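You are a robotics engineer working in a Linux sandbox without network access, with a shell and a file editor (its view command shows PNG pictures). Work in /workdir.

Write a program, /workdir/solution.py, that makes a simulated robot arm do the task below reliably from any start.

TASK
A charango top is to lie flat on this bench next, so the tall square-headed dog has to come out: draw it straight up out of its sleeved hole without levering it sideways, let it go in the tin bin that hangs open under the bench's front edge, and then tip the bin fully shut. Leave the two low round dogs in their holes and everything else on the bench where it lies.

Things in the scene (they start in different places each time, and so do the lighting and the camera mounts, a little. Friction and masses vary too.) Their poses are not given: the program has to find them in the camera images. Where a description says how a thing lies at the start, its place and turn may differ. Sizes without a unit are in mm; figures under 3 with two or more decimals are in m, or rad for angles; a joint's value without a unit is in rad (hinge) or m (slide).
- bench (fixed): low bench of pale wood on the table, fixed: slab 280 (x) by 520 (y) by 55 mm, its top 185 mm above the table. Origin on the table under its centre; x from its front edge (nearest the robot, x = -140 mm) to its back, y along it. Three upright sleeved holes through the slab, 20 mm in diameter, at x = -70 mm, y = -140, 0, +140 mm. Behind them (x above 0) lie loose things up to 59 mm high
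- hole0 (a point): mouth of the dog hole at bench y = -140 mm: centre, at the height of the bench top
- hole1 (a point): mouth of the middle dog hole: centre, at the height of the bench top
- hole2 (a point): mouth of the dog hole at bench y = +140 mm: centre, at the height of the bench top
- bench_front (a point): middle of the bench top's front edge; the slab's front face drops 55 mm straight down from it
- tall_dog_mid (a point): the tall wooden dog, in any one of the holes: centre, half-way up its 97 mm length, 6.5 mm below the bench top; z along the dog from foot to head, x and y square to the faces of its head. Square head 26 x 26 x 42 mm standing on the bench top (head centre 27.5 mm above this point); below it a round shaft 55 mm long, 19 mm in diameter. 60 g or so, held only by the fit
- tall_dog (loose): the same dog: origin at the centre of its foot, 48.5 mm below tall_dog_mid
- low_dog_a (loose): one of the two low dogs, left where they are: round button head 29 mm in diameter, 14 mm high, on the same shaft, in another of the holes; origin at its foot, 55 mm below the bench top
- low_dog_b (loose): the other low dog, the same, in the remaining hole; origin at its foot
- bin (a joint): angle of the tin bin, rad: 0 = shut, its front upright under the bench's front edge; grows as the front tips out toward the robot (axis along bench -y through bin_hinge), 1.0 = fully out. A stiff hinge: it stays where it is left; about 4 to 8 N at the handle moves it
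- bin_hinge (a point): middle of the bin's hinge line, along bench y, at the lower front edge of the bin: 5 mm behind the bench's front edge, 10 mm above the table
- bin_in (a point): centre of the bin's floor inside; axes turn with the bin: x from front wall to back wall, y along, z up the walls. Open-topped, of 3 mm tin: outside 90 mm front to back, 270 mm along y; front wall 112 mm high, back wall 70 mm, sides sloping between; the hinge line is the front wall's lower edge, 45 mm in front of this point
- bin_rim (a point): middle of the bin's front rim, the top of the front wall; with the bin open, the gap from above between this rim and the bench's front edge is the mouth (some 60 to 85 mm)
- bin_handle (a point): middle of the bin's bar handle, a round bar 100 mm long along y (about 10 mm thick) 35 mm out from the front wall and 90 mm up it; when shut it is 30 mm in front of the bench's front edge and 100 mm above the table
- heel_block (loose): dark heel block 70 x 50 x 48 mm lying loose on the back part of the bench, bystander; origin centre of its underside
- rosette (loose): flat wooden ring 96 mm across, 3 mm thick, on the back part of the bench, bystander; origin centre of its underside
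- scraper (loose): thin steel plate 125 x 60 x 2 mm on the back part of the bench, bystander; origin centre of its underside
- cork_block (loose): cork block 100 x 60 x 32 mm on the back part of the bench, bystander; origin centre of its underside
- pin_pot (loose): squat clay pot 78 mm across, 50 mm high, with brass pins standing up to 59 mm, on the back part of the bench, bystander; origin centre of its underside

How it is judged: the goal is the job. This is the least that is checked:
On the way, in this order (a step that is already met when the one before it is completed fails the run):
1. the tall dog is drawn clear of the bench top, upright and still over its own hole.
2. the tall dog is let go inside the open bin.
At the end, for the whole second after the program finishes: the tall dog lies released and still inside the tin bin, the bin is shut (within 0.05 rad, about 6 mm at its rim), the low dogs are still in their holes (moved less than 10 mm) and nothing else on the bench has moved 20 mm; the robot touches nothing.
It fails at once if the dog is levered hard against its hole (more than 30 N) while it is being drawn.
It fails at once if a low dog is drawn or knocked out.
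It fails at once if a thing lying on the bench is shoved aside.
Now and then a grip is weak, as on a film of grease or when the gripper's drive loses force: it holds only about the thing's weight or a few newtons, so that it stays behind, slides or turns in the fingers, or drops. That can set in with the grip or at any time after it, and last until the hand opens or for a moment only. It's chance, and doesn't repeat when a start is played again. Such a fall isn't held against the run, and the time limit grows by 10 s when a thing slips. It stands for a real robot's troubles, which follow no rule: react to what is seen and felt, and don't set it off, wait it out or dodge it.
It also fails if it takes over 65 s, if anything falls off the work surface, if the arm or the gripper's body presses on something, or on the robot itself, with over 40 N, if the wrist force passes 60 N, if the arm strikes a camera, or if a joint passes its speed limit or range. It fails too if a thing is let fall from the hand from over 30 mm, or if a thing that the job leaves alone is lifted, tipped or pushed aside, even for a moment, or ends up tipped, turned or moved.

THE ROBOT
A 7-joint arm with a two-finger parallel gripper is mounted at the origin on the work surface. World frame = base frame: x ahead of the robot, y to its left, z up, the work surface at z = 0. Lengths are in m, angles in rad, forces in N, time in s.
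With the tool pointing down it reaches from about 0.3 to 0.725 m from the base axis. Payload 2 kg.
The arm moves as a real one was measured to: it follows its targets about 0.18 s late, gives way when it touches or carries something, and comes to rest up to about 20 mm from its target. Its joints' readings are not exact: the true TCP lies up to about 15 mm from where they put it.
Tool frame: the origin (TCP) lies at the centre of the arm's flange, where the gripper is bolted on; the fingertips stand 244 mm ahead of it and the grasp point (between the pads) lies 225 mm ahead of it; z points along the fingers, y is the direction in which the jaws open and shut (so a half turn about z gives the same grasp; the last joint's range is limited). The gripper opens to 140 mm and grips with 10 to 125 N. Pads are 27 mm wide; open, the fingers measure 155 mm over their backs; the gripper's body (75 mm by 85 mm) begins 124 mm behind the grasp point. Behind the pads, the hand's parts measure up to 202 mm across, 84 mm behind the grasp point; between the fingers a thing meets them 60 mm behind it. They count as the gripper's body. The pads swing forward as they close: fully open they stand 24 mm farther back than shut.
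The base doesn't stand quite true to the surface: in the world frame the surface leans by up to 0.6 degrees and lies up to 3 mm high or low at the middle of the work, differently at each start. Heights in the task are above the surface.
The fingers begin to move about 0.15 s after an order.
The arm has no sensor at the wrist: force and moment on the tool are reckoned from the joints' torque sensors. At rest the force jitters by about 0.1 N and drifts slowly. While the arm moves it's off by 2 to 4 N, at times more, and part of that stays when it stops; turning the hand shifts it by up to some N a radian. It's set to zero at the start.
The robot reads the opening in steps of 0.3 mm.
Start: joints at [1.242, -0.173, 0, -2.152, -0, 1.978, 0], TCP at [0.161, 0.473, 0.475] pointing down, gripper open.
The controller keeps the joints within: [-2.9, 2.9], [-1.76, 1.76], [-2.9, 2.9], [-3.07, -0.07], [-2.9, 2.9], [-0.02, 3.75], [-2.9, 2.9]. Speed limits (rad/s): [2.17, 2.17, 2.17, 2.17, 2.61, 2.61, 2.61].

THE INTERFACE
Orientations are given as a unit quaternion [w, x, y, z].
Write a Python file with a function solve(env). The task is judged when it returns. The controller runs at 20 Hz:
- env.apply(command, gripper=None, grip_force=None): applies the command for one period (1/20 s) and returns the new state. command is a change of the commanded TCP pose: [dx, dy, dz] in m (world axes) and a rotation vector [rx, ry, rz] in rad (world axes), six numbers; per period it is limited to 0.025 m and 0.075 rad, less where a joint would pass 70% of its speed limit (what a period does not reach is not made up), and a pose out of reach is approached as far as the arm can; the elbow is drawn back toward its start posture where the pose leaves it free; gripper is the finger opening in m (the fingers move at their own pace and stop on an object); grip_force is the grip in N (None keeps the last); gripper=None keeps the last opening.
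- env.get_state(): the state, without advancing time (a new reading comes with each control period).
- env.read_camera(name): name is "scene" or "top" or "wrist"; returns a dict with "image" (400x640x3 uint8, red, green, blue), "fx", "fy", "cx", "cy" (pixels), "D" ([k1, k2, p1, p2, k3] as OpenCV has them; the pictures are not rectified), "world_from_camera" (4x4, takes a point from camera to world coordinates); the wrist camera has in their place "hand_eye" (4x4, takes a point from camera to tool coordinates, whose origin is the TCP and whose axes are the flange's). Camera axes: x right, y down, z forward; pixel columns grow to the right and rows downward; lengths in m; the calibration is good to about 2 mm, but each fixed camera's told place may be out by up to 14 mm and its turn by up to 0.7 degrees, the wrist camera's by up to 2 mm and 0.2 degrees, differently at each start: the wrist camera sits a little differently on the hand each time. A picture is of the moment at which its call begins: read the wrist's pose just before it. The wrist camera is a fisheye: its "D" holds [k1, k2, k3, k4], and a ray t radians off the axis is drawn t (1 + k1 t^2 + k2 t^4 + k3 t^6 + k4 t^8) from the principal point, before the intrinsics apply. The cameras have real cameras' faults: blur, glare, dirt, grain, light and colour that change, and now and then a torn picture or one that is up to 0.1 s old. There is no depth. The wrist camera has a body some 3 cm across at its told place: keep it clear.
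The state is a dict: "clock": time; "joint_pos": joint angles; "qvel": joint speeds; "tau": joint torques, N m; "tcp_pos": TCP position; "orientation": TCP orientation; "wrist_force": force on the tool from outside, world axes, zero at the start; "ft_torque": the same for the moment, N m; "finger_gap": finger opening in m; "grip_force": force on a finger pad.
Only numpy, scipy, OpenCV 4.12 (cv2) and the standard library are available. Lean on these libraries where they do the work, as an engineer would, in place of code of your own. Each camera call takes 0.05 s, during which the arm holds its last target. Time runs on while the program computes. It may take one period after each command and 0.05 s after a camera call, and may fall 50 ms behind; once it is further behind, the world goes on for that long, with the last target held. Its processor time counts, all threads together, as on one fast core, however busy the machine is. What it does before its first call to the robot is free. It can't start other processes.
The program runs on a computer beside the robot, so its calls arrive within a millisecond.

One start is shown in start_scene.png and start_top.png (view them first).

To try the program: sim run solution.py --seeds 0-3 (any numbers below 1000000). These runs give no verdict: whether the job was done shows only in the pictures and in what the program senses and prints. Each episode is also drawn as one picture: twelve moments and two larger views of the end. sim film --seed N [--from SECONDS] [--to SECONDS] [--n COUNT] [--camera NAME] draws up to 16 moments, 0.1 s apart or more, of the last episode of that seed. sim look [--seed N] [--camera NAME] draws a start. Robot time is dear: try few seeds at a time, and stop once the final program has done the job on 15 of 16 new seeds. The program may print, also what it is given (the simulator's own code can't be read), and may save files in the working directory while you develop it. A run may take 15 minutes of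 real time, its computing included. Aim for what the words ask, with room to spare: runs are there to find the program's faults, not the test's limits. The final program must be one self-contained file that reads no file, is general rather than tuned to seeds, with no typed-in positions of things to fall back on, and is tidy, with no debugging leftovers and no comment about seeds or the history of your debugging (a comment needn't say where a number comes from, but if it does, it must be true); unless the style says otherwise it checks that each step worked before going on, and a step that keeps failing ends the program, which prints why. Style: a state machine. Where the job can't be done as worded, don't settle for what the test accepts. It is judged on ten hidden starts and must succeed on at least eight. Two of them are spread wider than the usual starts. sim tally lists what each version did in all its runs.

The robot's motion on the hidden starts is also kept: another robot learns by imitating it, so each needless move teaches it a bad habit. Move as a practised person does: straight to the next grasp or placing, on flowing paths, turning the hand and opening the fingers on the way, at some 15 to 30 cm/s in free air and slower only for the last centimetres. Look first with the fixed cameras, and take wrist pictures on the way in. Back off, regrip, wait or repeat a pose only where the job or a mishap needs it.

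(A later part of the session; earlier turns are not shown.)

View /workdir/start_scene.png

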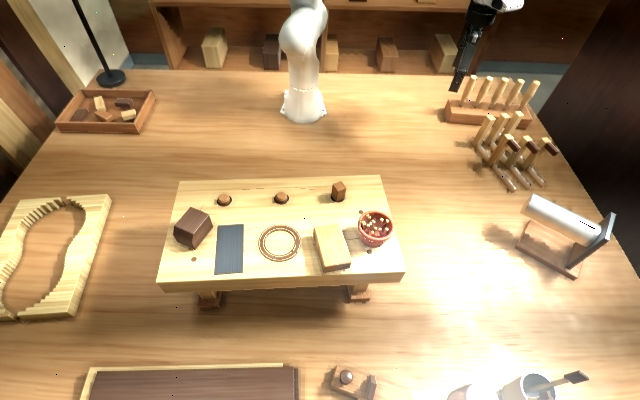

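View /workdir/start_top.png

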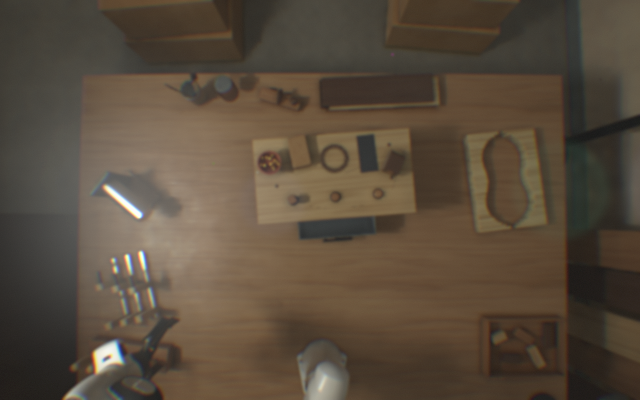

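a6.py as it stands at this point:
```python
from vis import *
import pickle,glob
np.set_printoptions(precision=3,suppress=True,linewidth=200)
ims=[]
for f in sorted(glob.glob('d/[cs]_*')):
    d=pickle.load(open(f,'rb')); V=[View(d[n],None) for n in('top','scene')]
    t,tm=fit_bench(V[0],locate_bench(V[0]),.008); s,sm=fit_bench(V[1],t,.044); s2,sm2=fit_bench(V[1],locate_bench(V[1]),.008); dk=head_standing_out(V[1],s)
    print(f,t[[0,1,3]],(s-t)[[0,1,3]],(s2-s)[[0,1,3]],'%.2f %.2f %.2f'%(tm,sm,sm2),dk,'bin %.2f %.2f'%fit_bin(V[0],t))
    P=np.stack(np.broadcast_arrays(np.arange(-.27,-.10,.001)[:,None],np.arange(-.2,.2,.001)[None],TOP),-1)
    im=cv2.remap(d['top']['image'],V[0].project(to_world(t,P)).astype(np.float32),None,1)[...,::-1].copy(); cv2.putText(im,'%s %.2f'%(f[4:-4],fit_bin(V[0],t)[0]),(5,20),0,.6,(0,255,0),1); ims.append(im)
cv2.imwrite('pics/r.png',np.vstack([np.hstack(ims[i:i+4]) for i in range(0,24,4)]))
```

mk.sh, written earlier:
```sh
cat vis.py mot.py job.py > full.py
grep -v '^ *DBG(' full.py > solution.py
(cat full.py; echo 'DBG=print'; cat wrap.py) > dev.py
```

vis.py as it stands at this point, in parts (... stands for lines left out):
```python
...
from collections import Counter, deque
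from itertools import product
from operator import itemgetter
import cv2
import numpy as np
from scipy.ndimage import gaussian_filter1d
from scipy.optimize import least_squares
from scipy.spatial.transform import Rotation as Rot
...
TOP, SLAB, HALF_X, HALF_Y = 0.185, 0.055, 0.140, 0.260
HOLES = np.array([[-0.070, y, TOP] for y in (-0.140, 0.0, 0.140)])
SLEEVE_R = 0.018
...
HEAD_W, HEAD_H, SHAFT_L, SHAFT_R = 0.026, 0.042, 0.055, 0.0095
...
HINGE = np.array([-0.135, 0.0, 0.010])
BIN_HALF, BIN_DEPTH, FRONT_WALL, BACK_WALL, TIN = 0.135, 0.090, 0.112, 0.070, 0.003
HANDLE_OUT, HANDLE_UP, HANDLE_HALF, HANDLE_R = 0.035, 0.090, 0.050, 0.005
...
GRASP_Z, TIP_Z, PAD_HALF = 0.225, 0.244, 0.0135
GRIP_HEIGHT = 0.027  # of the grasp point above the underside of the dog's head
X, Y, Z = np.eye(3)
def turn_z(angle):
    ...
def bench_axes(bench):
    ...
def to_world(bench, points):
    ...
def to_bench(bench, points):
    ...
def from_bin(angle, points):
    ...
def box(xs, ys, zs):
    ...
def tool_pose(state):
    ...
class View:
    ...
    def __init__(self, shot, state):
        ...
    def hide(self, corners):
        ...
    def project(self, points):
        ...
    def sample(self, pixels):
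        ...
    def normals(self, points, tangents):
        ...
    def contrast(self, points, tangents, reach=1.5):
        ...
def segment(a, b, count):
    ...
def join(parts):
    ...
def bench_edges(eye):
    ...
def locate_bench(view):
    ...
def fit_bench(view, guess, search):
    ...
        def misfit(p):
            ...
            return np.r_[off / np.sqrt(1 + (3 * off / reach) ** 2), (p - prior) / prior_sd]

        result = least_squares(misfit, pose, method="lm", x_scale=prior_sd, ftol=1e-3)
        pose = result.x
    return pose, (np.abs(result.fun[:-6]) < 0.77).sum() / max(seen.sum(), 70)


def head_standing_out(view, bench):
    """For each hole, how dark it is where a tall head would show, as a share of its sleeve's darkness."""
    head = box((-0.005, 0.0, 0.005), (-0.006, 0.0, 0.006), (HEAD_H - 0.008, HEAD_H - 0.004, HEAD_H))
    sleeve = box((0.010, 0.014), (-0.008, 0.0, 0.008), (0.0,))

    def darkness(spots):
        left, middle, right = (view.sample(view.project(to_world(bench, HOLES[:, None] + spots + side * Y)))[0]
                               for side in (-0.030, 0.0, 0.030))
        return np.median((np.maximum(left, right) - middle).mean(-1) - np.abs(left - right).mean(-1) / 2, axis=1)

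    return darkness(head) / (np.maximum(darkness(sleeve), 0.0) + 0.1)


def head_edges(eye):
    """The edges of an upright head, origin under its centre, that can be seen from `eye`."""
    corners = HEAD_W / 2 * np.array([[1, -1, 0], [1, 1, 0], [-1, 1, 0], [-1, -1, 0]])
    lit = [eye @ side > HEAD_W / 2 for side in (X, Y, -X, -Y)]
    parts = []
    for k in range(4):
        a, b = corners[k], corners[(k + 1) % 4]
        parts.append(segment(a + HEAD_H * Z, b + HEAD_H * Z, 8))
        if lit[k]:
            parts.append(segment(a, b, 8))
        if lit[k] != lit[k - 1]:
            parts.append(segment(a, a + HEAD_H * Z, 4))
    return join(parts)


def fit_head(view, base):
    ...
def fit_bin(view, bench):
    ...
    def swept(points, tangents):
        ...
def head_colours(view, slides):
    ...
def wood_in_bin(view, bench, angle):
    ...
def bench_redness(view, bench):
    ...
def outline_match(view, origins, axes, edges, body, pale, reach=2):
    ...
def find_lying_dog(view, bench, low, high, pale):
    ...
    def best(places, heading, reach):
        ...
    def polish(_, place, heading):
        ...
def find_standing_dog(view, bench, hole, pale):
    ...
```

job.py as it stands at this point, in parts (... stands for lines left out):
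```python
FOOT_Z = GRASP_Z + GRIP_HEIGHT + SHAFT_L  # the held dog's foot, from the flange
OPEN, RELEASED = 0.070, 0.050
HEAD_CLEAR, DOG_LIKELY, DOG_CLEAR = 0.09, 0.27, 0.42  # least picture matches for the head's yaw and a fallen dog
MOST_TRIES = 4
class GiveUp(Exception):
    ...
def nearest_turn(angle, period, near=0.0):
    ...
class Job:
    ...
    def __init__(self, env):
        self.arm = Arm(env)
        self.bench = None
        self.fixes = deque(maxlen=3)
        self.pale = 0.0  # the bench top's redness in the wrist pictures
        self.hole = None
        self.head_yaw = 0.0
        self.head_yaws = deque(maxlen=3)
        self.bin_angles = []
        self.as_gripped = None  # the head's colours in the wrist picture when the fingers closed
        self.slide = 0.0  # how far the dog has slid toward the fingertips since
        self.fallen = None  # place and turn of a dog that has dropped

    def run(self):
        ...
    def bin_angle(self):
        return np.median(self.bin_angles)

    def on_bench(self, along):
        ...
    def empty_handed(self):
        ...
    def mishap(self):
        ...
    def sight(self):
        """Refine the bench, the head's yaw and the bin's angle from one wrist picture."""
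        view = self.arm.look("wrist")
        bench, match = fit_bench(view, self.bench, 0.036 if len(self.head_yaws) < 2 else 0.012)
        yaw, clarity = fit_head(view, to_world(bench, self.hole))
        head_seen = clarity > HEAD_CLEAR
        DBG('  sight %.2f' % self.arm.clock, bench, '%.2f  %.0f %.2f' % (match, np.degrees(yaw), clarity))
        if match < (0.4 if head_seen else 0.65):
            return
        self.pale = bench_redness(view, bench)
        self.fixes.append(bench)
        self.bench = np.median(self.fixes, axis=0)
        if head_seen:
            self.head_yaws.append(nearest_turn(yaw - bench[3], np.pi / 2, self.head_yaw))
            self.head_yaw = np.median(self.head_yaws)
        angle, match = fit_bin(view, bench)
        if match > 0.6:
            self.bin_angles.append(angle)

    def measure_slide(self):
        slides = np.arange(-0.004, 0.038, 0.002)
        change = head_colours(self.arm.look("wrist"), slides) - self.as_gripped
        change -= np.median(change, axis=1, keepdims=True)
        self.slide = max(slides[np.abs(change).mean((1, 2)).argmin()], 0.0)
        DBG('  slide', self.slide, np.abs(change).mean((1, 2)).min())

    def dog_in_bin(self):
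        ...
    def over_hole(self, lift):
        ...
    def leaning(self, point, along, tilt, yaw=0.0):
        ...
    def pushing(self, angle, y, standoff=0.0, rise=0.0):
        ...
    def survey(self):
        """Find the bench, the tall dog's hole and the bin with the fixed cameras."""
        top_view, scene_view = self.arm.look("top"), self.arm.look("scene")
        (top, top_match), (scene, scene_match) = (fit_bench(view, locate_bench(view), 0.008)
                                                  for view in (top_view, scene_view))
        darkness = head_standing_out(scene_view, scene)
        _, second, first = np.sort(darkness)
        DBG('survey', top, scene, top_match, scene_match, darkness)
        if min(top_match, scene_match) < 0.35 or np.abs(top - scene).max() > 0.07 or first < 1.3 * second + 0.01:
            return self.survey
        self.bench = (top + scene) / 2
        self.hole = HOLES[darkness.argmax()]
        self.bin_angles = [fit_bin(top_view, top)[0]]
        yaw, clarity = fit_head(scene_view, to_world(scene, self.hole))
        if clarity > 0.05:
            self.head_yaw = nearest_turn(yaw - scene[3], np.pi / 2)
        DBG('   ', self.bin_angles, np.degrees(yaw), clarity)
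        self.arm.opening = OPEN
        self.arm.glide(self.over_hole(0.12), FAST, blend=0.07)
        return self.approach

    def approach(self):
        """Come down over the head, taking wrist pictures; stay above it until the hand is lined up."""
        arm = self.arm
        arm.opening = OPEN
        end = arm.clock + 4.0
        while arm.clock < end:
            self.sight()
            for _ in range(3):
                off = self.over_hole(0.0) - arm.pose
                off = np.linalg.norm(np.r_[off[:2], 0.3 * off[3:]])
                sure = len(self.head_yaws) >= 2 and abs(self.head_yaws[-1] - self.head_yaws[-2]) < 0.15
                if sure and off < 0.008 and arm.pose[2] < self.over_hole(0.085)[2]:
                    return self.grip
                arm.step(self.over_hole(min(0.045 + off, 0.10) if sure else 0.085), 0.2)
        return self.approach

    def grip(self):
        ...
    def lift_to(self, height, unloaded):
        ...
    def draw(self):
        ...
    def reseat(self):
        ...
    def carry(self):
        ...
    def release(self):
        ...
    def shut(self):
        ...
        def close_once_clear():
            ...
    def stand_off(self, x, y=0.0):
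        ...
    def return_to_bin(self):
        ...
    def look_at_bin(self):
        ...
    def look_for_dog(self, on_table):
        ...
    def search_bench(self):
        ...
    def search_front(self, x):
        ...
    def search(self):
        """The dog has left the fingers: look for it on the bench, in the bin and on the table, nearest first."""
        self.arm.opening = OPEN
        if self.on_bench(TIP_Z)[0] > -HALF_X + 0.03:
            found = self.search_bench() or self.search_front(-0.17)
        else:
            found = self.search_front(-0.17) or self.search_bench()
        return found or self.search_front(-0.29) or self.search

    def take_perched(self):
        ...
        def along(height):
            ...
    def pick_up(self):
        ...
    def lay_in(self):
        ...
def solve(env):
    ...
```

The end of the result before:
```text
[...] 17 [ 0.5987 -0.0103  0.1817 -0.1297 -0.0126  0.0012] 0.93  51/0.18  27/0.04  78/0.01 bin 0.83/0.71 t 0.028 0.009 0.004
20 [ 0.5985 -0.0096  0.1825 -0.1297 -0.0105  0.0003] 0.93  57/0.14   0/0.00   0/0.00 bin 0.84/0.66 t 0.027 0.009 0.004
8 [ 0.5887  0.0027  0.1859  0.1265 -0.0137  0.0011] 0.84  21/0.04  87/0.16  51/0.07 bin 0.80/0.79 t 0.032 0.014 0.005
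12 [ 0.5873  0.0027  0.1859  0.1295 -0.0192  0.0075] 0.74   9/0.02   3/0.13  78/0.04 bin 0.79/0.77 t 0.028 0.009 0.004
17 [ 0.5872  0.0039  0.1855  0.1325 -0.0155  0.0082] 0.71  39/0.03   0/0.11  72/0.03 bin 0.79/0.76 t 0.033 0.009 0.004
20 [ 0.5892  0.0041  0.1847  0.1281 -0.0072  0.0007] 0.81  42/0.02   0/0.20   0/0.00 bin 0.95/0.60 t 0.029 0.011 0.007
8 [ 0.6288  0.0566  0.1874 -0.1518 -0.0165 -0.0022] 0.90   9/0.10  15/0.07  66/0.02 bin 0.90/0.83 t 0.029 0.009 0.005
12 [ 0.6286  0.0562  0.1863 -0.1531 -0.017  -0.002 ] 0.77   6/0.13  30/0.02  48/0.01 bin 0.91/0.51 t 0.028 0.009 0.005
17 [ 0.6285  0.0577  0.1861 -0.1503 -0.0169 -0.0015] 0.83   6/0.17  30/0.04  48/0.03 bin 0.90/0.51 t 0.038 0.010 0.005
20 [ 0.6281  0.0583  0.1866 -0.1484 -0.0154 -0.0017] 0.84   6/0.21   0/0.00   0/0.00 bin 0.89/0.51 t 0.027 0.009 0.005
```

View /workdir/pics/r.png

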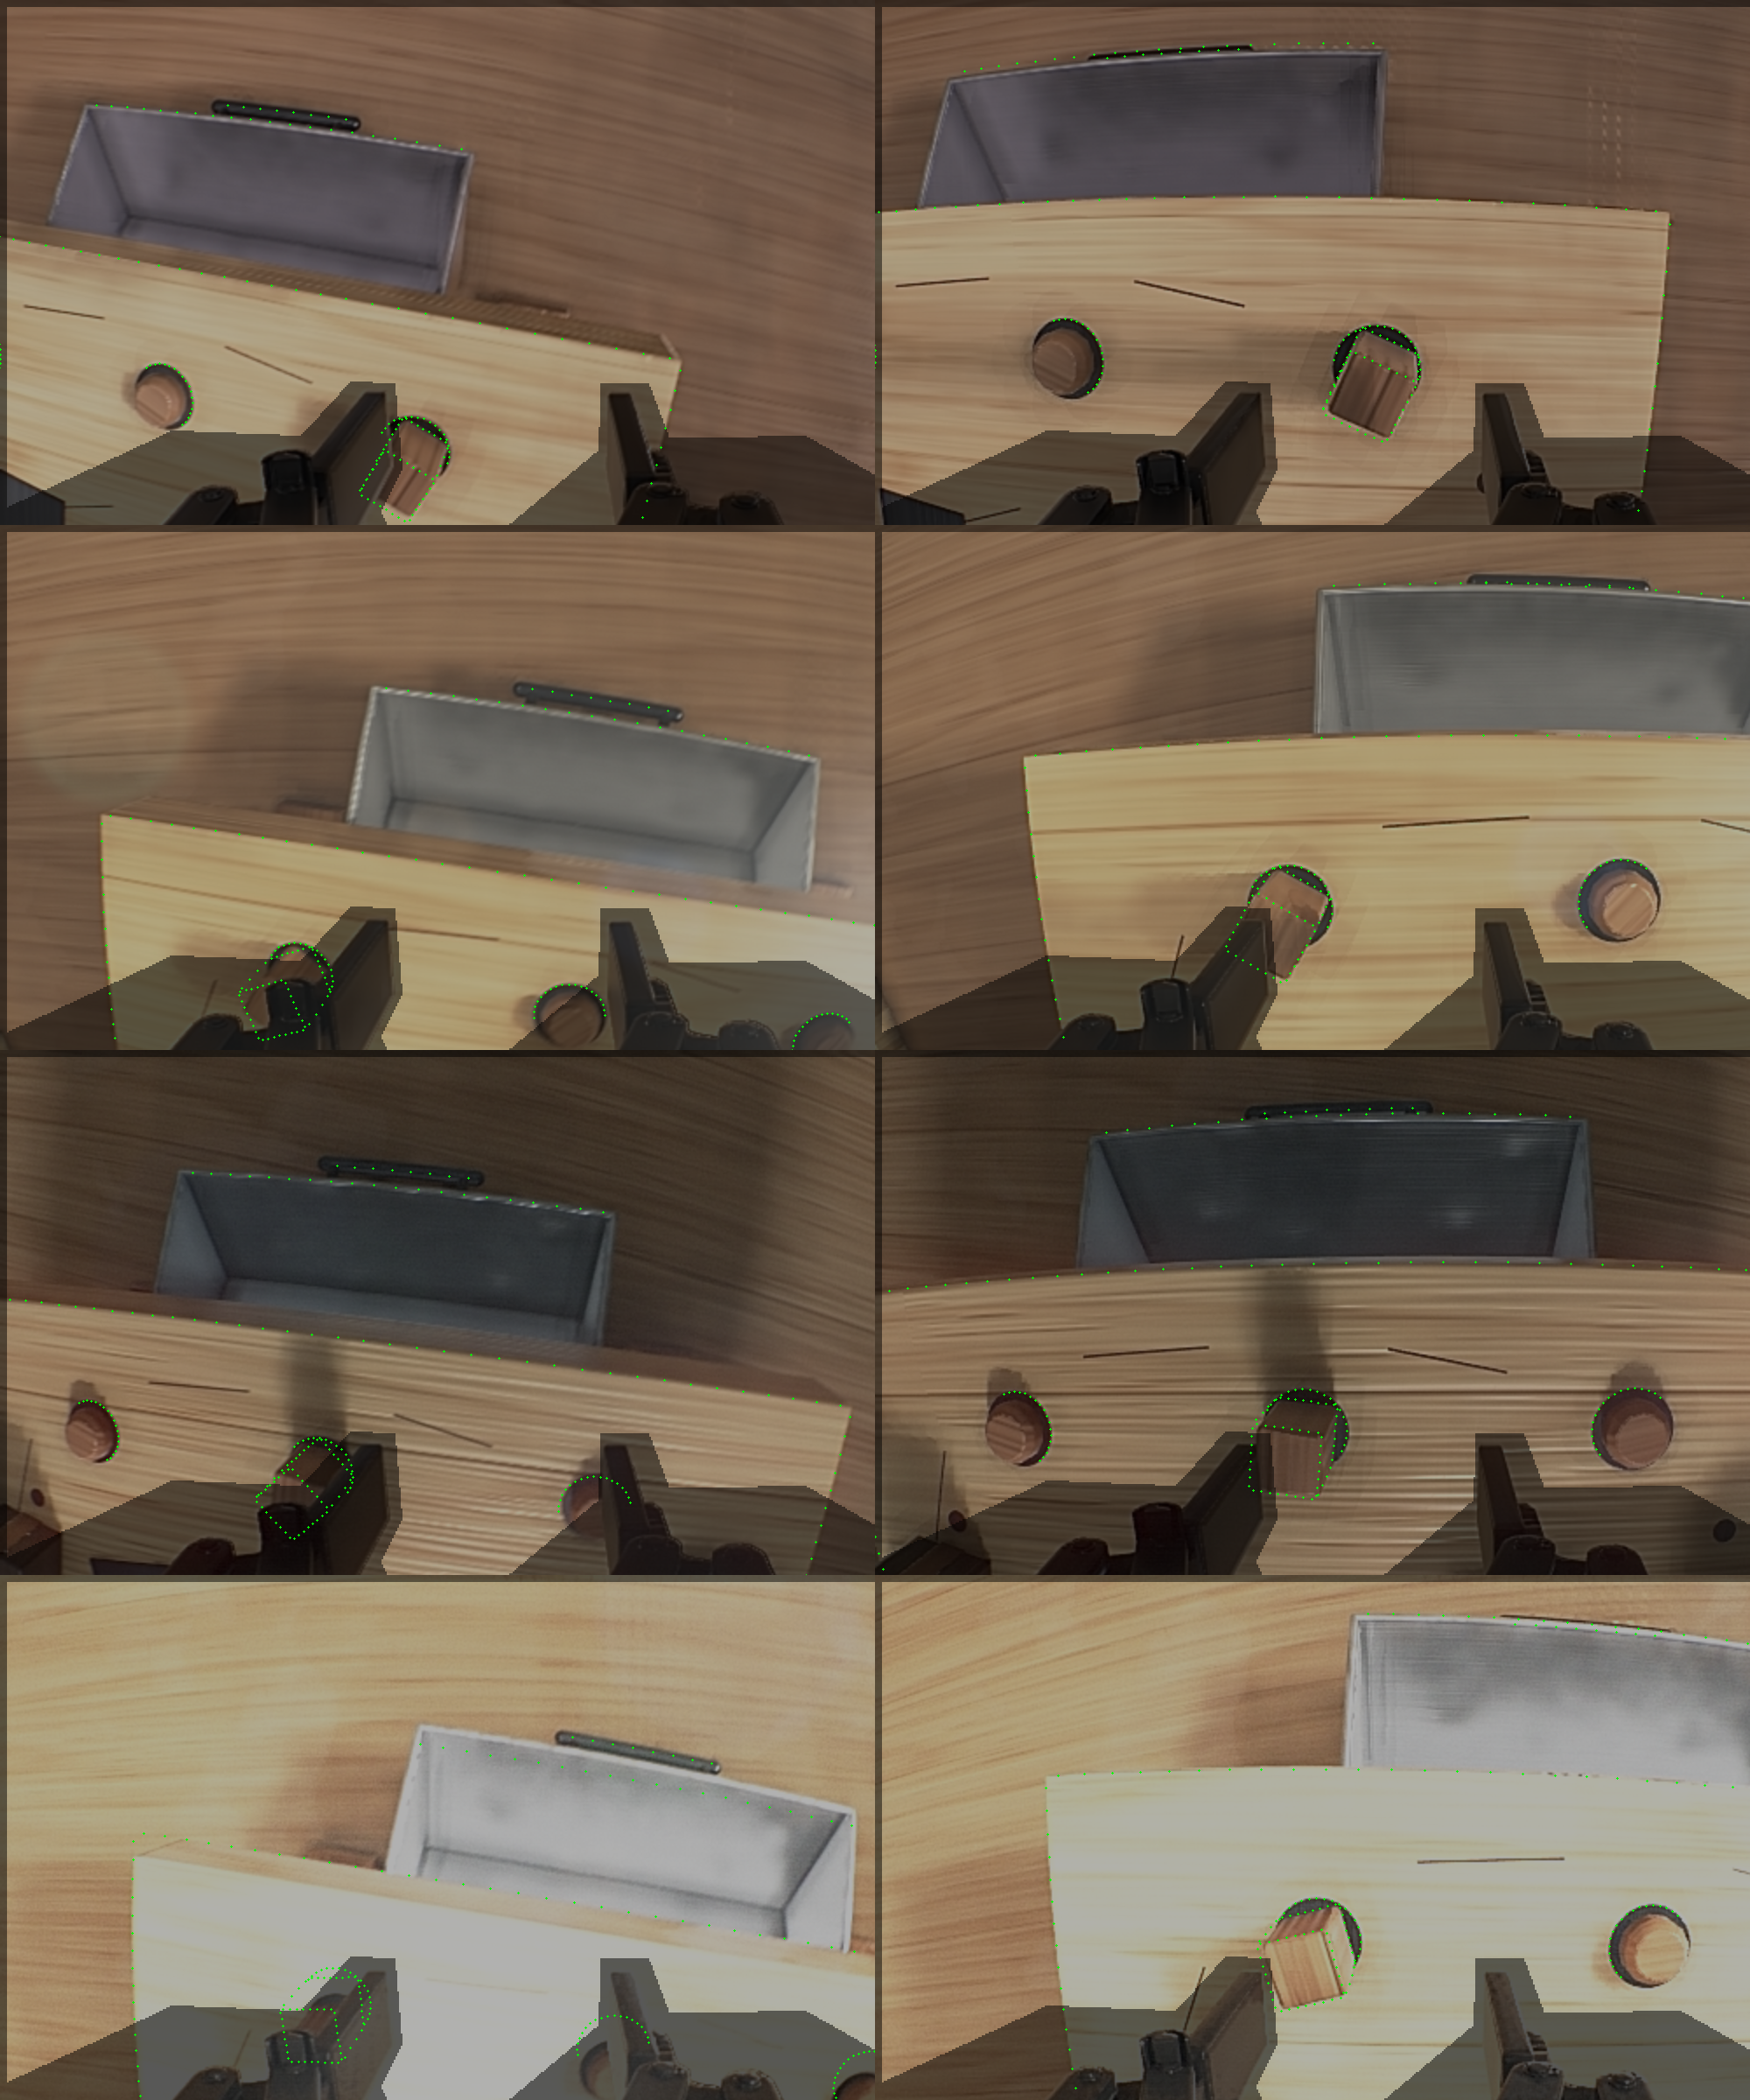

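```bash
cd /workdir; python3 - <<'E'
s=open('vis.py').read()
a=s.index('def head_standing_out'); b=s.index('def head_edges')
s=s[:a]+'''def head_standing_out(view, bench):
    """For each hole, how much darker than the bench beside it the picture is where a tall head would show."""
    head = box((-0.005, 0.0, 0.005), (-0.006, 0.0, 0.006), (HEAD_H - 0.008, HEAD_H - 0.004, HEAD_H))
    left, middle, right = (view.sample(view.project(to_world(bench, HOLES[:, None] + head + side * Y)))[0].mean(-1)
                           for side in (-0.030, 0.0, 0.030))
    return np.median(np.maximum(left, right) - middle, axis=1)


'''+s[b:]
open('vis.py','w').write(s)
s=open('job.py').read()
a=s.index('        top_view, scene_view ='); b=s.index('        self.arm.opening = OPEN\n        self.arm.glide(self.over_hole(0.12)')
s=s[:a]+'''        top_view, scene_view = self.arm.look("top"), self.arm.look("scene")
        top, top_match = fit_bench(top_view, locate_bench(top_view), 0.008)
        if top_match > 0.6:
            scene, scene_match = fit_bench(scene_view, top, 0.044)
        else:
            scene, scene_match = fit_bench(scene_view, locate_bench(scene_view), 0.008)
            top, top_match = fit_bench(top_view, scene, 0.044)
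        if max(top_match, scene_match) <= 0.6:
            return self.survey
        self.bench = np.average([top, scene], axis=0, weights=[top_match, scene_match])
        self.bin_angles = [fit_bin(top_view, top)[0]]
        darkness = head_standing_out(scene_view, scene)
        DBG('survey', top, scene, top_match, scene_match, darkness)
        # If the tall dog does not stand out, go over the middle hole, where the wrist camera sees all three.
        self.hole = HOLES[1]
        if scene_match > 0.4 and darkness.max() > 0.05 + 1.5 * np.median(darkness):
            self.hole = HOLES[darkness.argmax()]
            yaw, clarity = fit_head(scene_view, to_world(scene, self.hole))
            if clarity > 0.05:
                self.head_yaw = nearest_turn(yaw - scene[3], np.pi / 2)
'''+s[b:]
s=s.replace("""        self.bench = np.median(self.fixes, axis=0)
        if head_seen:
""","""        self.bench = np.median(self.fixes, axis=0)
        if not head_seen and np.linalg.norm((self.on_bench(GRASP_Z) - self.hole)[:2]) < 0.02:
            head_seen = self.compare_holes(view, bench)
        if head_seen:
""")
s=s.replace("""    def measure_slide""",'''    def compare_holes(self, view, bench):
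        """No clear head shows below the hand: turn to another hole that has one, or say if this one's is likeliest."""
        clarities = np.array([fit_head(view, to_world(bench, hole))[1] for hole in HOLES])
        DBG('  compare', clarities)
        likeliest = HOLES[clarities.argmax()]
        if clarities.max() < 0.03 + 1.3 * np.median(clarities):
            return False
        if np.array_equal(likeliest, self.hole):
            return clarities.max() > 0.7 * HEAD_CLEAR
        if clarities.max() > HEAD_CLEAR and not self.head_yaws:
            self.hole = likeliest
        return False

    def measure_slide''')
s=s.replace("""else 0.085), 0.2)
        return self.approach""","""else 0.095), 0.2)
        if not self.head_yaws:
            self.hole = HOLES[1]
        return self.approach""")
s=s.replace("""        return np.median(self.bin_angles)""","""        return np.median(self.bin_angles[1:] or self.bin_angles)""").replace("        self.bin_angles = []\n","        self.bin_angles = []  # the first is used only until there are others\n")
open('job.py','w').write(s)
E
sh mk.sh; python3 a6.py | cut -c1-16,88-140; (cat dev.py; echo "_hs=head_standing_out
def head_standing_out(v,b): return _hs(v,b)*0") > devi.py; sim run dev.py --seeds 123 | cut -c1-150;  sim run devi.py --seeds 104 | cut -c1-150; sim run dev.py --seeds 118 | cut -c1-150; sim run dev.py --seeds 114 | cut -c1-150
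```

```text
d/c_13533.pkl [  0.74 0.76 [0.   0.   0.06] bin 0.65 0.56
d/c_1400.pkl [ 0 [0.223 0.092 0.05 ] bin 0.64 0.69
d/c_15278.pkl [ 00 1.00 [ 0.037 -0.009  0.365] bin 0.75 0.65
d/c_18234.pkl [ 00 1.00 [0.399 0.09  0.027] bin 0.62 0.69
d/c_20384.pkl [ 0 [0.012 0.252 0.024] bin 0.66 0.58
d/c_26308.pkl [  0.55 0.55 [0.041 0.018 0.   ] bin 0.75 0.46
d/c_32763.pkl [ 0.401 0.07  0.032] bin 0.97 0.59
d/c_369.pkl [ 0. 0.78 [0.013 0.012 0.208] bin 0.72 0.67
d/c_41439.pkl [  0.80 0.77 [0.294 0.048 0.049] bin 0.79 0.71
d/c_45247.pkl [ 9 [0.017 0.403 0.031] bin 0.73 0.80
d/c_47301.pkl [ 0.021 0.006 0.255] bin 0.71 0.58
d/c_48095.pkl [ 8 [0.229 0.001 0.   ] bin 0.74 0.63
d/c_48937.pkl [  0.77 0.78 [0.015 0.133 0.   ] bin 0.83 0.63
d/c_49923.pkl [  0.62 0.69 [0.029 0.01  0.215] bin 0.77 0.57
d/c_51335.pkl [00.032 0.028 0.289] bin 0.73 0.55
d/c_69063.pkl [  0.98 0.98 [0.339 0.069 0.027] bin 0.97 0.57
d/c_69817.pkl [ 0.373 0.002 0.006] bin 0.71 0.44
d/c_7099.pkl [ 0 [0.008 0.245 0.013] bin 0.72 0.53
d/c_72383.pkl [ 8 [0.008 0.015 0.213] bin 0.96 0.61
d/c_72649.pkl [ 5 [0.334 0.021 0.031] bin 0.68 0.81
d/c_74059.pkl [  0.97 0.97 [0.006 0.185 0.002] bin 0.97 0.66
d/c_83489.pkl [ 0 [0.006 0.007 0.168] bin 0.86 0.55
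d/c_88818.pkl [00.014 0.009 0.192] bin 0.69 0.54
d/c_94712.pkl [ 0 [0.02  0.556 0.018] bin 0.99 0.69
d/s_0.pkl [ 0.64.00 [0.009 0.013 0.409] bin 0.78 0.64
d/s_1.pkl [ 0.63.72 [0.19  0.012 0.009] bin 0.88 0.63
d/s_2.pkl [ 0.617 0.89 [0.182 0.016 0.013] bin 0.76 0.67
d/s_3.pkl [0.574.83 [0.071 0.366 0.02 ] bin 0.78 0.58
d/s_4.pkl [ 0.59.007 0.171 0.006] bin 0.78 0.62
d/s_5.pkl [ 0.59.345 0.018 0.022] bin 0.75 0.71
d/s_6.pkl [ 0.572 0.044 0.032] bin 0.75 0.75
d/s_7.pkl [ 0.627 0.88 [0.043 0.021 0.293] bin 0.84 0.56
seed 123: ran (15.0 s)
  peaks (forces smoothed over 0.04 s; joint_speed as a share of its limit): {'wrist_N': 18.38, 'joint_speed': 0.65}
  printed:
     0.00 s  survey
    survey [ 0.6275 -0.1262  0.185  -0.0877 -0.     -0.    ] [ 0.6105 -0.1364  0.185  -0.0951 -0.      0.    ] 0.9924812030075187 0.546875 [0.0407 0.0
     2.90 s  approach
      sight 2.90 [ 0.618  -0.1508  0.1902 -0.0969 -0.0076  0.0005] 0.94  24 0.05
      sight 3.10 [ 0.6175 -0.1509  0.1895 -0.1008 -0.0146  0.0016] 0.91  27 0.03
      sight 3.30 [ 0.617  -0.1512  0.189  -0.1017 -0.0155  0.003 ] 0.86  72 0.14
      sight 3.50 [ 0.6166 -0.151   0.1885 -0.1019 -0.0179  0.0081] 0.83  66 0.16
      sight 3.70 [ 0.6162 -0.1509  0.1882 -0.1026 -0.017   0.0056] 0.81  69 0.13
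      sight 3.90 [ 0.6161 -0.1506  0.1883 -0.1019 -0.0177  0.0043] 0.73  69 0.16
     4.00 s  grip
      sight 4.25 [ 0.6166 -0.1499  0.1881 -0.0996 -0.0178  0.0001] 0.82  66 0.19
    err [-2.3904 -2.9654 -1.8718 -0.5204 -0.8763 -0.9501]
     5.25 s  draw
      slide 0.0 0.040775497
      slide 0.0 0.044691782
     6.50 s  carry
    angle 0.7400000000000002 [0.75 0.73 0.7  0.74 0.73 0.74 0.74 0.75] tilt 0.5200000000000002
    foot [-0.134   0.004   0.0304] [-0.1302  0.      0.0292]
     9.05 s  release
      wood 632.0
     9.70 s  shut
    push 15.589678600771084 short -2.9329404848283116
    log 26308
seed 123 drawn, picture: /workdir/pics/film_51_123.png
1 run
seed 104: ran (15.8 s, 0.05 s of it while the program computed)
  peaks (forces smoothed over 0.04 s; joint_speed as a share of its limit): {'wrist_N': 20.59, 'joint_speed': 0.58}
  printed:
     0.00 s  survey
    survey [ 0.566   0.073   0.185  -0.1074  0.      0.    ] [ 0.5829  0.0719  0.185  -0.1163  0.     -0.    ] 1.0 0.9763779527559056 [0. 0. 0.]
     2.35 s  approach
      sight 2.35 [ 0.5801  0.0574  0.1905 -0.1133 -0.0008 -0.0002] 0.66  0 0.00
      sight 2.55 [ 0.5809  0.0551  0.1862 -0.1181 -0.011  -0.002 ] 1.00  69 0.03
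      sight 2.75 [ 0.5805  0.0548  0.186  -0.1191 -0.0126  0.0019] 1.00  45 0.03
      sight 2.95 [ 0.5802  0.0547  0.1858 -0.1193 -0.0131 -0.0002] 1.00  42 0.02
      sight 3.15 [ 0.58    0.0547  0.1855 -0.1196 -0.0135 -0.0001] 0.85  39 0.02
      compare [0.1216 0.0237 0.0497]
      sight 3.35 [ 0.5797  0.0546  0.1852 -0.1199 -0.0136 -0.0004] 0.87  75 0.13
      sight 3.55 [ 0.5795  0.0544  0.1853 -0.1197 -0.0139  0.0004] 0.96  75 0.13
      sight 3.75 [ 0.5789  0.0544  0.1847 -0.119  -0.0135  0.0012] 0.90  75 0.11
      sight 3.95 [ 0.5785  0.0541  0.1838 -0.1192 -0.0119  0.0019] 0.90  75 0.13
      sight 4.15 [ 0.5779  0.0543  0.1834 -0.1195 -0.0127  0.0025] 0.90  78 0.12
      sight 4.35 [ 0.5776  0.0544  0.1829 -0.1214 -0.0141  0.0025] 0.95  78 0.09
      sight 4.55 [ 0.5773  0.0549  0.1825 -0.1193 -0.014   0.0021] 0.88  75 0.14
     4.65 s  grip
      sight 4.90 [ 0.5775  0.0558  0.1825 -0.1167 -0.0121  0.0025] 0.81  72 0.27
    err [ 1.7212  1.2413 -1.7984  0.1554 -0.7908 -4.9594]
     5.90 s  draw
      slide 0.0 0.041440204
      slide 0.0 0.045662537
     7.20 s  carry
    angle 0.8800000000000001 [0.97 0.81 0.88 0.94] tilt 0.4931034482758621
    foot [-0.1352 -0.0646  0.033 ] [-0.133  -0.06    0.0297]
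     9.70 s  release
      wood 640.0
    10.35 s  shut
    push 15.654823437609004 short -1.073869807687237
    log 69063
seed 104 drawn, picture: /workdir/pics/film_52_104.png
1 run
seed 118: ran (19.75 s, 0.15 s of it while the program computed)
  peaks (forces smoothed over 0.04 s; joint_speed as a share of its limit): {'wrist_N': 1.76, 'joint_speed': 0.28}
  printed:
     0.00 s  survey
    survey [ 0.5986 -0.0169  0.185  -0.0919 -0.     -0.    ] [ 0.5968 -0.0245  0.185  -0.0819  0.      0.    ] 0.9851851851851852 0.7401574803149606 [
     2.35 s  approach
      sight 2.35 [ 0.6045 -0.0306  0.1894 -0.0885  0.0003  0.0016] 0.63  45 0.03
      sight 2.55 [ 0.6046 -0.0322  0.1874 -0.0945 -0.0134 -0.0008] 0.99  18 0.07
      sight 2.75 [ 0.6044 -0.0325  0.1871 -0.0955 -0.0129  0.0005] 0.99  24 0.04
      sight 2.95 [ 0.6057 -0.0349  0.186  -0.1009 -0.0147  0.0004] 0.99  24 0.05
      compare [0.0131 0.0234 0.0456]
      sight 3.15 [ 0.604  -0.0323  0.1867 -0.0956 -0.0161 -0.0007] 0.98  21 0.05
      compare [0.0206 0.0241 0.0474]
      sight 3.35 [ 0.6039 -0.0324  0.1866 -0.0954 -0.0153 -0.0002] 0.98  24 0.05
      compare [0.0192 0.0229 0.0502]
      sight 3.55 [ 0.604  -0.0323  0.1866 -0.0956 -0.0163  0.0004] 0.98  27 0.04
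      compare [0.0159 0.0255 0.0393]
      sight 3.75 [ 0.6039 -0.0323  0.1865 -0.0952 -0.016   0.0001] 0.98  24 0.05
      compare [0.0133 0.0148 0.0479]
      sight 3.95 [ 0.6039 -0.0322  0.1865 -0.095  -0.0157 -0.0012] 0.98  21 0.04
      compare [0.0099 0.0315 0.0438]
      sight 4.15 [ 0.6039 -0.0323  0.1867 -0.0955 -0.0157 -0.0018] 0.98  21 0.04
      compare [0.03   0.0246 0.0385]
      sight 4.35 [ 0.604  -0.0323  0.1867 -0.0948 -0.0159 -0.0008] 0.98  24 0.04
      compare [0.0177 0.0146 0.0443]
      sight 4.55 [ 0.604  -0.0323  0.1865 -0.0958 -0.0162  0.    ] 0.98  24 0.03
      compare [0.0203 0.0319 0.0343]
      sight 4.75 [ 0.604  -0.0322  0.1866 -0.0952 -0.0158 -0.0013] 0.98  21 0.04
      compare [0.0126 0.0184 0.044 ]
      sight 4.95 [ 0.604  -0.0323  0.1865 -0.0953 -0.0153 -0.0006] 0.98  24 0.04
      compare [0.0162 0.0156 0.0392]
      sight 5.15 [ 0.604  -0.0323  0.1865 -0.0953 -0.0153 -0.0001] 0.98  21 0.04
      compare [0.0207 0.0256 0.0363]
      sight 5.35 [ 0.604  -0.0322  0.1866 -0.0951 -0.0152 -0.0022] 0.98  21 0.04
      compare [0.0162 0.0237 0.0399]
      sight 5.55 [ 0.604  -0.0321  0.1866 -0.0955 -0.0166 -0.0003] 0.98  27 0.03
      compare [0.0143 0.0317 0.0322]
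      sight 5.75 [ 0.604  -0.0323  0.1865 -0.0954 -0.0153  0.0002] 0.98  24 0.03
      compare [0.0185 0.0277 0.0335]
      sight 5.95 [ 0.604  -0.0323  0.1866 -0.0951 -0.016   0.0001] 0.98  24 0.04
      compare [0.0126 0.0208 0.0383]
      sight 6.15 [ 0.6041 -0.0322  0.1864 -0.0953 -0.0157 -0.0009] 0.98  21 0.03
      compare [0.0226 0.0243 0.0259]
     6.35 s  approach
      sight 6.35 [ 0.6041 -0.0323  0.1865 -0.0951 -0.0157 -0.0003] 0.98  15 0.02
      sight 6.55 [ 0.6041 -0.0323  0.1866 -0.095  -0.0163 -0.0005] 0.98  15 0.02
      sight 6.75 [ 0.604  -0.0325  0.1864 -0.0951 -0.0145 -0.0032] 0.99  36 0.03
      sight 6.95 [ 0.6036 -0.0327  0.1858 -0.094  -0.0128 -0.0068] 1.00  51 0.01
      sight 7.15 [ 0.6034 -0.0328  0.1848 -0.0941 -0.0104 -0.0085] 1.00  9 0.04
      sight 7.35 [ 0.603  -0.0327  0.1843 -0.0943 -0.0124 -0.009 ] 1.00  30 0.03
      sight 7.55 [ 0.6027 -0.0326  0.1841 -0.0942 -0.0134 -0.004 ] 1.00  51 0.02
      compare [0.0103 0.0193 0.0682]
      sight 7.75 [ 0.6026 -0.0324  0.1838 -0.0946 -0.0142 -0.0028] 0.98  0 0.02
      compare [0.0101 0.0179 0.0505]
      sight 7.95 [ 0.6026 -0.0325  0.1835 -0.0941 -0.0138 -0.0038] 1.00  45 0.04
      compare [0.0181 0.0445 0.0465]
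      sight 8.15 [ 0.6026 -0.0325  0.1835 -0.0943 -0.0136 -0.003 ] 1.00  42 0.02
      compare [0.0207 0.0239 0.0409]
      sight 8.35 [ 0.6026 -0.0326  0.1836 -0.0946 -0.0135 -0.0024] 0.98  63 0.02
      compare [0.0143 0.0231 0.0573]
      sight 8.55 [ 0.6025 -0.0325  0.1836 -0.0944 -0.014  -0.0039] 0.99  45 0.04
      compare [0.0141 0.0363 0.0546]
      sight 8.75 [ 0.6026 -0.0324  0.1835 -0.0944 -0.0136 -0.0037] 1.00  57 0.02
      compare [0.0196 0.0226 0.0435]
      sight 8.95 [ 0.6026 -0.0325  0.1836 -0.0943 -0.0138 -0.0029] 1.00  57 0.04
      compare [0.0108 0.0359 0.0508]
      sight 9.15 [ 0.6025 -0.0325  0.1836 -0.0941 -0.0132 -0.004 ] 1.00  42 0.03
      compare [0.0186 0.0309 0.0526]
      sight 9.35 [ 0.6026 -0.0325  0.1834 -0.0944 -0.0138 -0.0048] 0.99  45 0.02
      compare [0.012  0.025  0.0469]
      sight 9.55 [ 0.6026 -0.0325  0.1836 -0.0943 -0.0131 -0.0037] 1.00  48 0.04
      compare [0.0151 0.0382 0.0473]
      sight 9.75 [ 0.6026 -0.0324  0.1836 -0.0941 -0.0145 -0.0037] 1.00  42 0.03
      compare [0.0155 0.0263 0.0368]
      sight 9.95 [ 0.6027 -0.0325  0.1835 -0.0945 -0.0139 -0.0027] 0.99  54 0.03
      compare [0.0143 0.0281 0.0516]
      sight 10.15 [ 0.6026 -0.0325  0.1835 -0.094  -0.0132 -0.003 ] 0.99  45 0.04
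      compare [0.0182 0.0412 0.0459]
    10.35 s  approach
      sight 10.35 [ 0.6026 -0.0324  0.1835 -0.0943 -0.014  -0.0041] 0.99  0 0.03
      compare [0.0233 0.027  0.0399]
      sight 10.55 [ 0.6026 -0.0324  0.1835 -0.0943 -0.0138 -0.0048] 0.99  48 0.03
      compare [0.0218 0.0336 0.0431]
      sight 10.75 [ 0.6025 -0.0325  0.1835 -0.094  -0.0134 -0.0027] 0.99  42 0.03
      compare [0.0134 0.0343 0.0463]
      sight 10.95 [ 0.6026 -0.0324  0.1836 -0.0946 -0.0144 -0.004 ] 0.99  0 0.03
      compare [0.0224 0.0252 0.0514]
      sight 11.15 [ 0.6026 -0.0324  0.1836 -0.0944 -0.0146 -0.0044] 0.99  45 0.04
      compare [0.0157 0.0399 0.048 ]
      sight 11.35 [ 0.6026 -0.0325  0.1836 -0.0944 -0.0135 -0.0021] 1.00  42 0.03
      compare [0.0196 0.0251 0.0451]
      sight 11.55 [ 0.6027 -0.0325  0.1836 -0.0944 -0.013  -0.0017] 0.99  45 0.02
      compare [0.0189 0.0243 0.0542]
      sight 11.75 [ 0.6026 -0.0324  0.1836 -0.0941 -0.0139 -0.0057] 1.00  45 0.03
      compare [0.0139 0.0306 0.0569]
      sight 11.95 [ 0.6026 -0.0324  0.1835 -0.0944 -0.014  -0.0052] 1.00  0 0.02
      compare [0.0209 0.0208 0.0491]
      sight 12.15 [ 0.6026 -0.0325  0.1835 -0.0944 -0.0135 -0.0039] 1.00  45 0.04
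      compare [0.0186 0.0357 0.0417]
      sight 12.35 [ 0.6026 -0.0324  0.1835 -0.0941 -0.014  -0.0018] 1.00  45 0.03
      compare [0.0201 0.0252 0.0452]
      sight 12.55 [ 0.6027 -0.0324  0.1835 -0.0943 -0.0145 -0.003 ] 1.00  0 0.02
      compare [0.0159 0.0231 0.0509]
      sight 12.75 [ 0.6026 -0.0325  0.1836 -0.0941 -0.0135 -0.0033] 1.00  42 0.03
      compare [0.0154 0.0339 0.0488]
      sight 12.95 [ 0.6026 -0.0324  0.1835 -0.0943 -0.0139 -0.0039] 1.00  42 0.03
      compare [0.0191 0.0274 0.0367]
      sight 13.15 [ 0.6027 -0.0325  0.1835 -0.0944 -0.0136 -0.0025] 0.99  45 0.02
      compare [0.0164 0.0237 0.0543]
      sight 13.35 [ 0.6026 -0.0324  0.1834 -0.0942 -0.0139 -0.0024] 1.00  45 0.03
      compare [0.0171 0.0287 0.0482]
      sight 13.55 [ 0.6026 -0.0324  0.1835 -0.0942 -0.0137 -0.0024] 1.00  42 0.02
      compare [0.0179 0.023  0.0451]
      sight 13.75 [ 0.6027 -0.0324  0.1835 -0.0945 -0.0143 -0.0024] 1.00  45 0.03
      compare [0.0128 0.033  0.0503]
      sight 13.95 [ 0.6026 -0.0325  0.1834 -0.0943 -0.0138 -0.0022] 1.00  42 0.03
      compare [0.0172 0.0306 0.0468]
      sight 14.20 [ 0.6026 -0.0325  0.1834 -0.0943 -0.0134 -0.0035] 1.00  42 0.03
      compare [0.0211 0.0276 0.0512]
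    14.40 s  approach
      sight 14.40 [ 0.6027 -0.0324  0.1835 -0.0942 -0.0144 -0.0033] 1.00  42 0.02
      compare [0.014  0.0217 0.042 ]
      sight 14.60 [ 0.6027 -0.0324  0.1835 -0.0944 -0.014  -0.003 ] 1.00  45 0.03
      compare [0.0152 0.0251 0.0499]
      sight 14.85 [ 0.6026 -0.0325  0.1834 -0.0941 -0.0135 -0.0043] 1.00  42 0.03
      compare [0.0204 0.0332 0.0496]
      sight 15.05 [ 0.6027 -0.0324  0.1835 -0.094  -0.014  -0.0039] 1.00  42 0.03
      compare [0.023  0.0262 0.0421]
      sight 15.25 [ 0.6027 -0.0325  0.1836 -0.0945 -0.0134 -0.0028] 0.99  45 0.03
      compare [0.0177 0.0266 0.0495]
      sight 15.45 [ 0.6027 -0.0324  0.1835 -0.0943 -0.0144 -0.0057] 0.99  42 0.04
      compare [0.0195 0.0377 0.0506]
      sight 15.65 [ 0.6027 -0.0325  0.1834 -0.0942 -0.0138 -0.0035] 0.99  42 0.02
      compare [0.021  0.023  0.0379]
      sight 15.85 [ 0.6027 -0.0324  0.1835 -0.0945 -0.0134 -0.0028] 1.00  45 0.03
      compare [0.0176 0.0316 0.0436]
      sight 16.05 [ 0.6026 -0.0324  0.1836 -0.0944 -0.0141 -0.0021] 1.00  45 0.04
      compare [0.0183 0.0355 0.0379]
      sight 16.25 [ 0.6027 -0.0324  0.1835 -0.0944 -0.0137 -0.0045] 0.98  45 0.03
      compare [0.013  0.027  0.0449]
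      sight 16.45 [ 0.6027 -0.0324  0.1835 -0.0943 -0.0139 -0.0052] 1.00  45 0.04
      compare [0.0193 0.0445 0.0449]
      sight 16.65 [ 0.6027 -0.0325  0.1836 -0.0945 -0.0131 -0.0025] 1.00  42 0.03
      compare [0.0131 0.0274 0.0376]
      sight 16.85 [ 0.6027 -0.0324  0.1835 -0.0946 -0.0142 -0.0032] 0.99  54 0.02
      compare [0.0209 0.0234 0.0484]
      sight 17.05 [ 0.6026 -0.0325  0.1835 -0.0941 -0.0133 -0.0051] 1.00  42 0.03
      compare [0.0155 0.0344 0.0533]
      sight 17.25 [ 0.6026 -0.0324  0.1835 -0.0942 -0.0141 -0.0034] 0.99  42 0.02
      compare [0.0207 0.0201 0.0402]
      sight 17.45 [ 0.6027 -0.0324  0.1836 -0.0945 -0.0137 -0.0055] 0.99  45 0.03
      compare [0.0196 0.0313 0.0472]
      sight 17.65 [ 0.6026 -0.0324  0.1835 -0.0944 -0.0138 -0.003 ] 1.00  45 0.04
      compare [0.0176 0.0387 0.0419]
      sight 17.85 [ 0.6027 -0.0324  0.1835 -0.0947 -0.0146 -0.0031] 0.99  57 0.02
      compare [0.0167 0.0243 0.046 ]
      sight 18.05 [ 0.6027 -0.0325  0.1835 -0.0941 -0.0131 -0.0041] 1.00  45 0.05
      compare [0.0165 0.0472 0.0396]
      sight 18.25 [ 0.6026 -0.0324  0.1835 -0.0941 -0.0141 -0.0031] 0.99  42 0.03
      compare [0.021  0.0307 0.0395]
    Stopped: step 'approach' has been tried 4 times without getting the job done
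    log 13533
seed 118 drawn, picture: /workdir/pics/film_53_118.png
1 run
seed 114: ran (15.6 s)
  peaks (forces smoothed over 0.04 s; joint_speed as a share of its limit): {'wrist_N': 18.11, 'joint_speed': 0.66}
  printed:
     0.00 s  survey
    survey [ 0.5643 -0.1763  0.185   0.0588 -0.     -0.    ] [ 0.5653 -0.1521  0.185   0.0636 -0.      0.    ] 1.0 0.7480314960629921 [0.4006 0.0697 0
     3.30 s  approach
      sight 3.30 [ 0.5725 -0.1736  0.1825  0.0552 -0.024   0.0102] 0.93  6 0.05
      sight 3.50 [ 0.5719 -0.1737  0.1821  0.0544 -0.024   0.0092] 0.95  3 0.04
      sight 3.70 [ 0.5717 -0.1739  0.1815  0.0532 -0.0253  0.0083] 0.96  3 0.13
      sight 3.90 [ 0.5715 -0.1739  0.1816  0.0533 -0.0247  0.0046] 0.93  3 0.08
      compare [0.0756 0.0321 0.0365]
      sight 4.10 [ 0.5715 -0.1738  0.1816  0.0536 -0.0233  0.0033] 0.93  3 0.10
      sight 4.30 [ 0.5715 -0.1737  0.1815  0.0532 -0.0247  0.0027] 0.93  6 0.13
      sight 4.50 [ 0.5713 -0.1736  0.1811  0.0529 -0.0245  0.0024] 0.92  3 0.13
     4.60 s  grip
      sight 4.80 [ 0.5718 -0.1726  0.1813  0.0551 -0.0247  0.0016] 0.85  3 0.22
    err [ 0.2377 -0.705  -2.4235 -1.0462 -0.4532 -2.1814]
     5.80 s  draw
      slide 0.0 0.080578275
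      slide 0.0 0.11654711
     7.05 s  carry
    angle 0.9150000000000001 [0.97 0.9  0.93] tilt 0.55
    foot [-0.1343 -0.0567  0.0338] [-0.1337 -0.06    0.0298]
     9.55 s  release
      wood 560.0
    10.20 s  shut
    push 15.143659222980377 short -5.771268658995775
    log 32763
seed 114 drawn, picture: /workdir/pics/film_54_114.png
1 run
```

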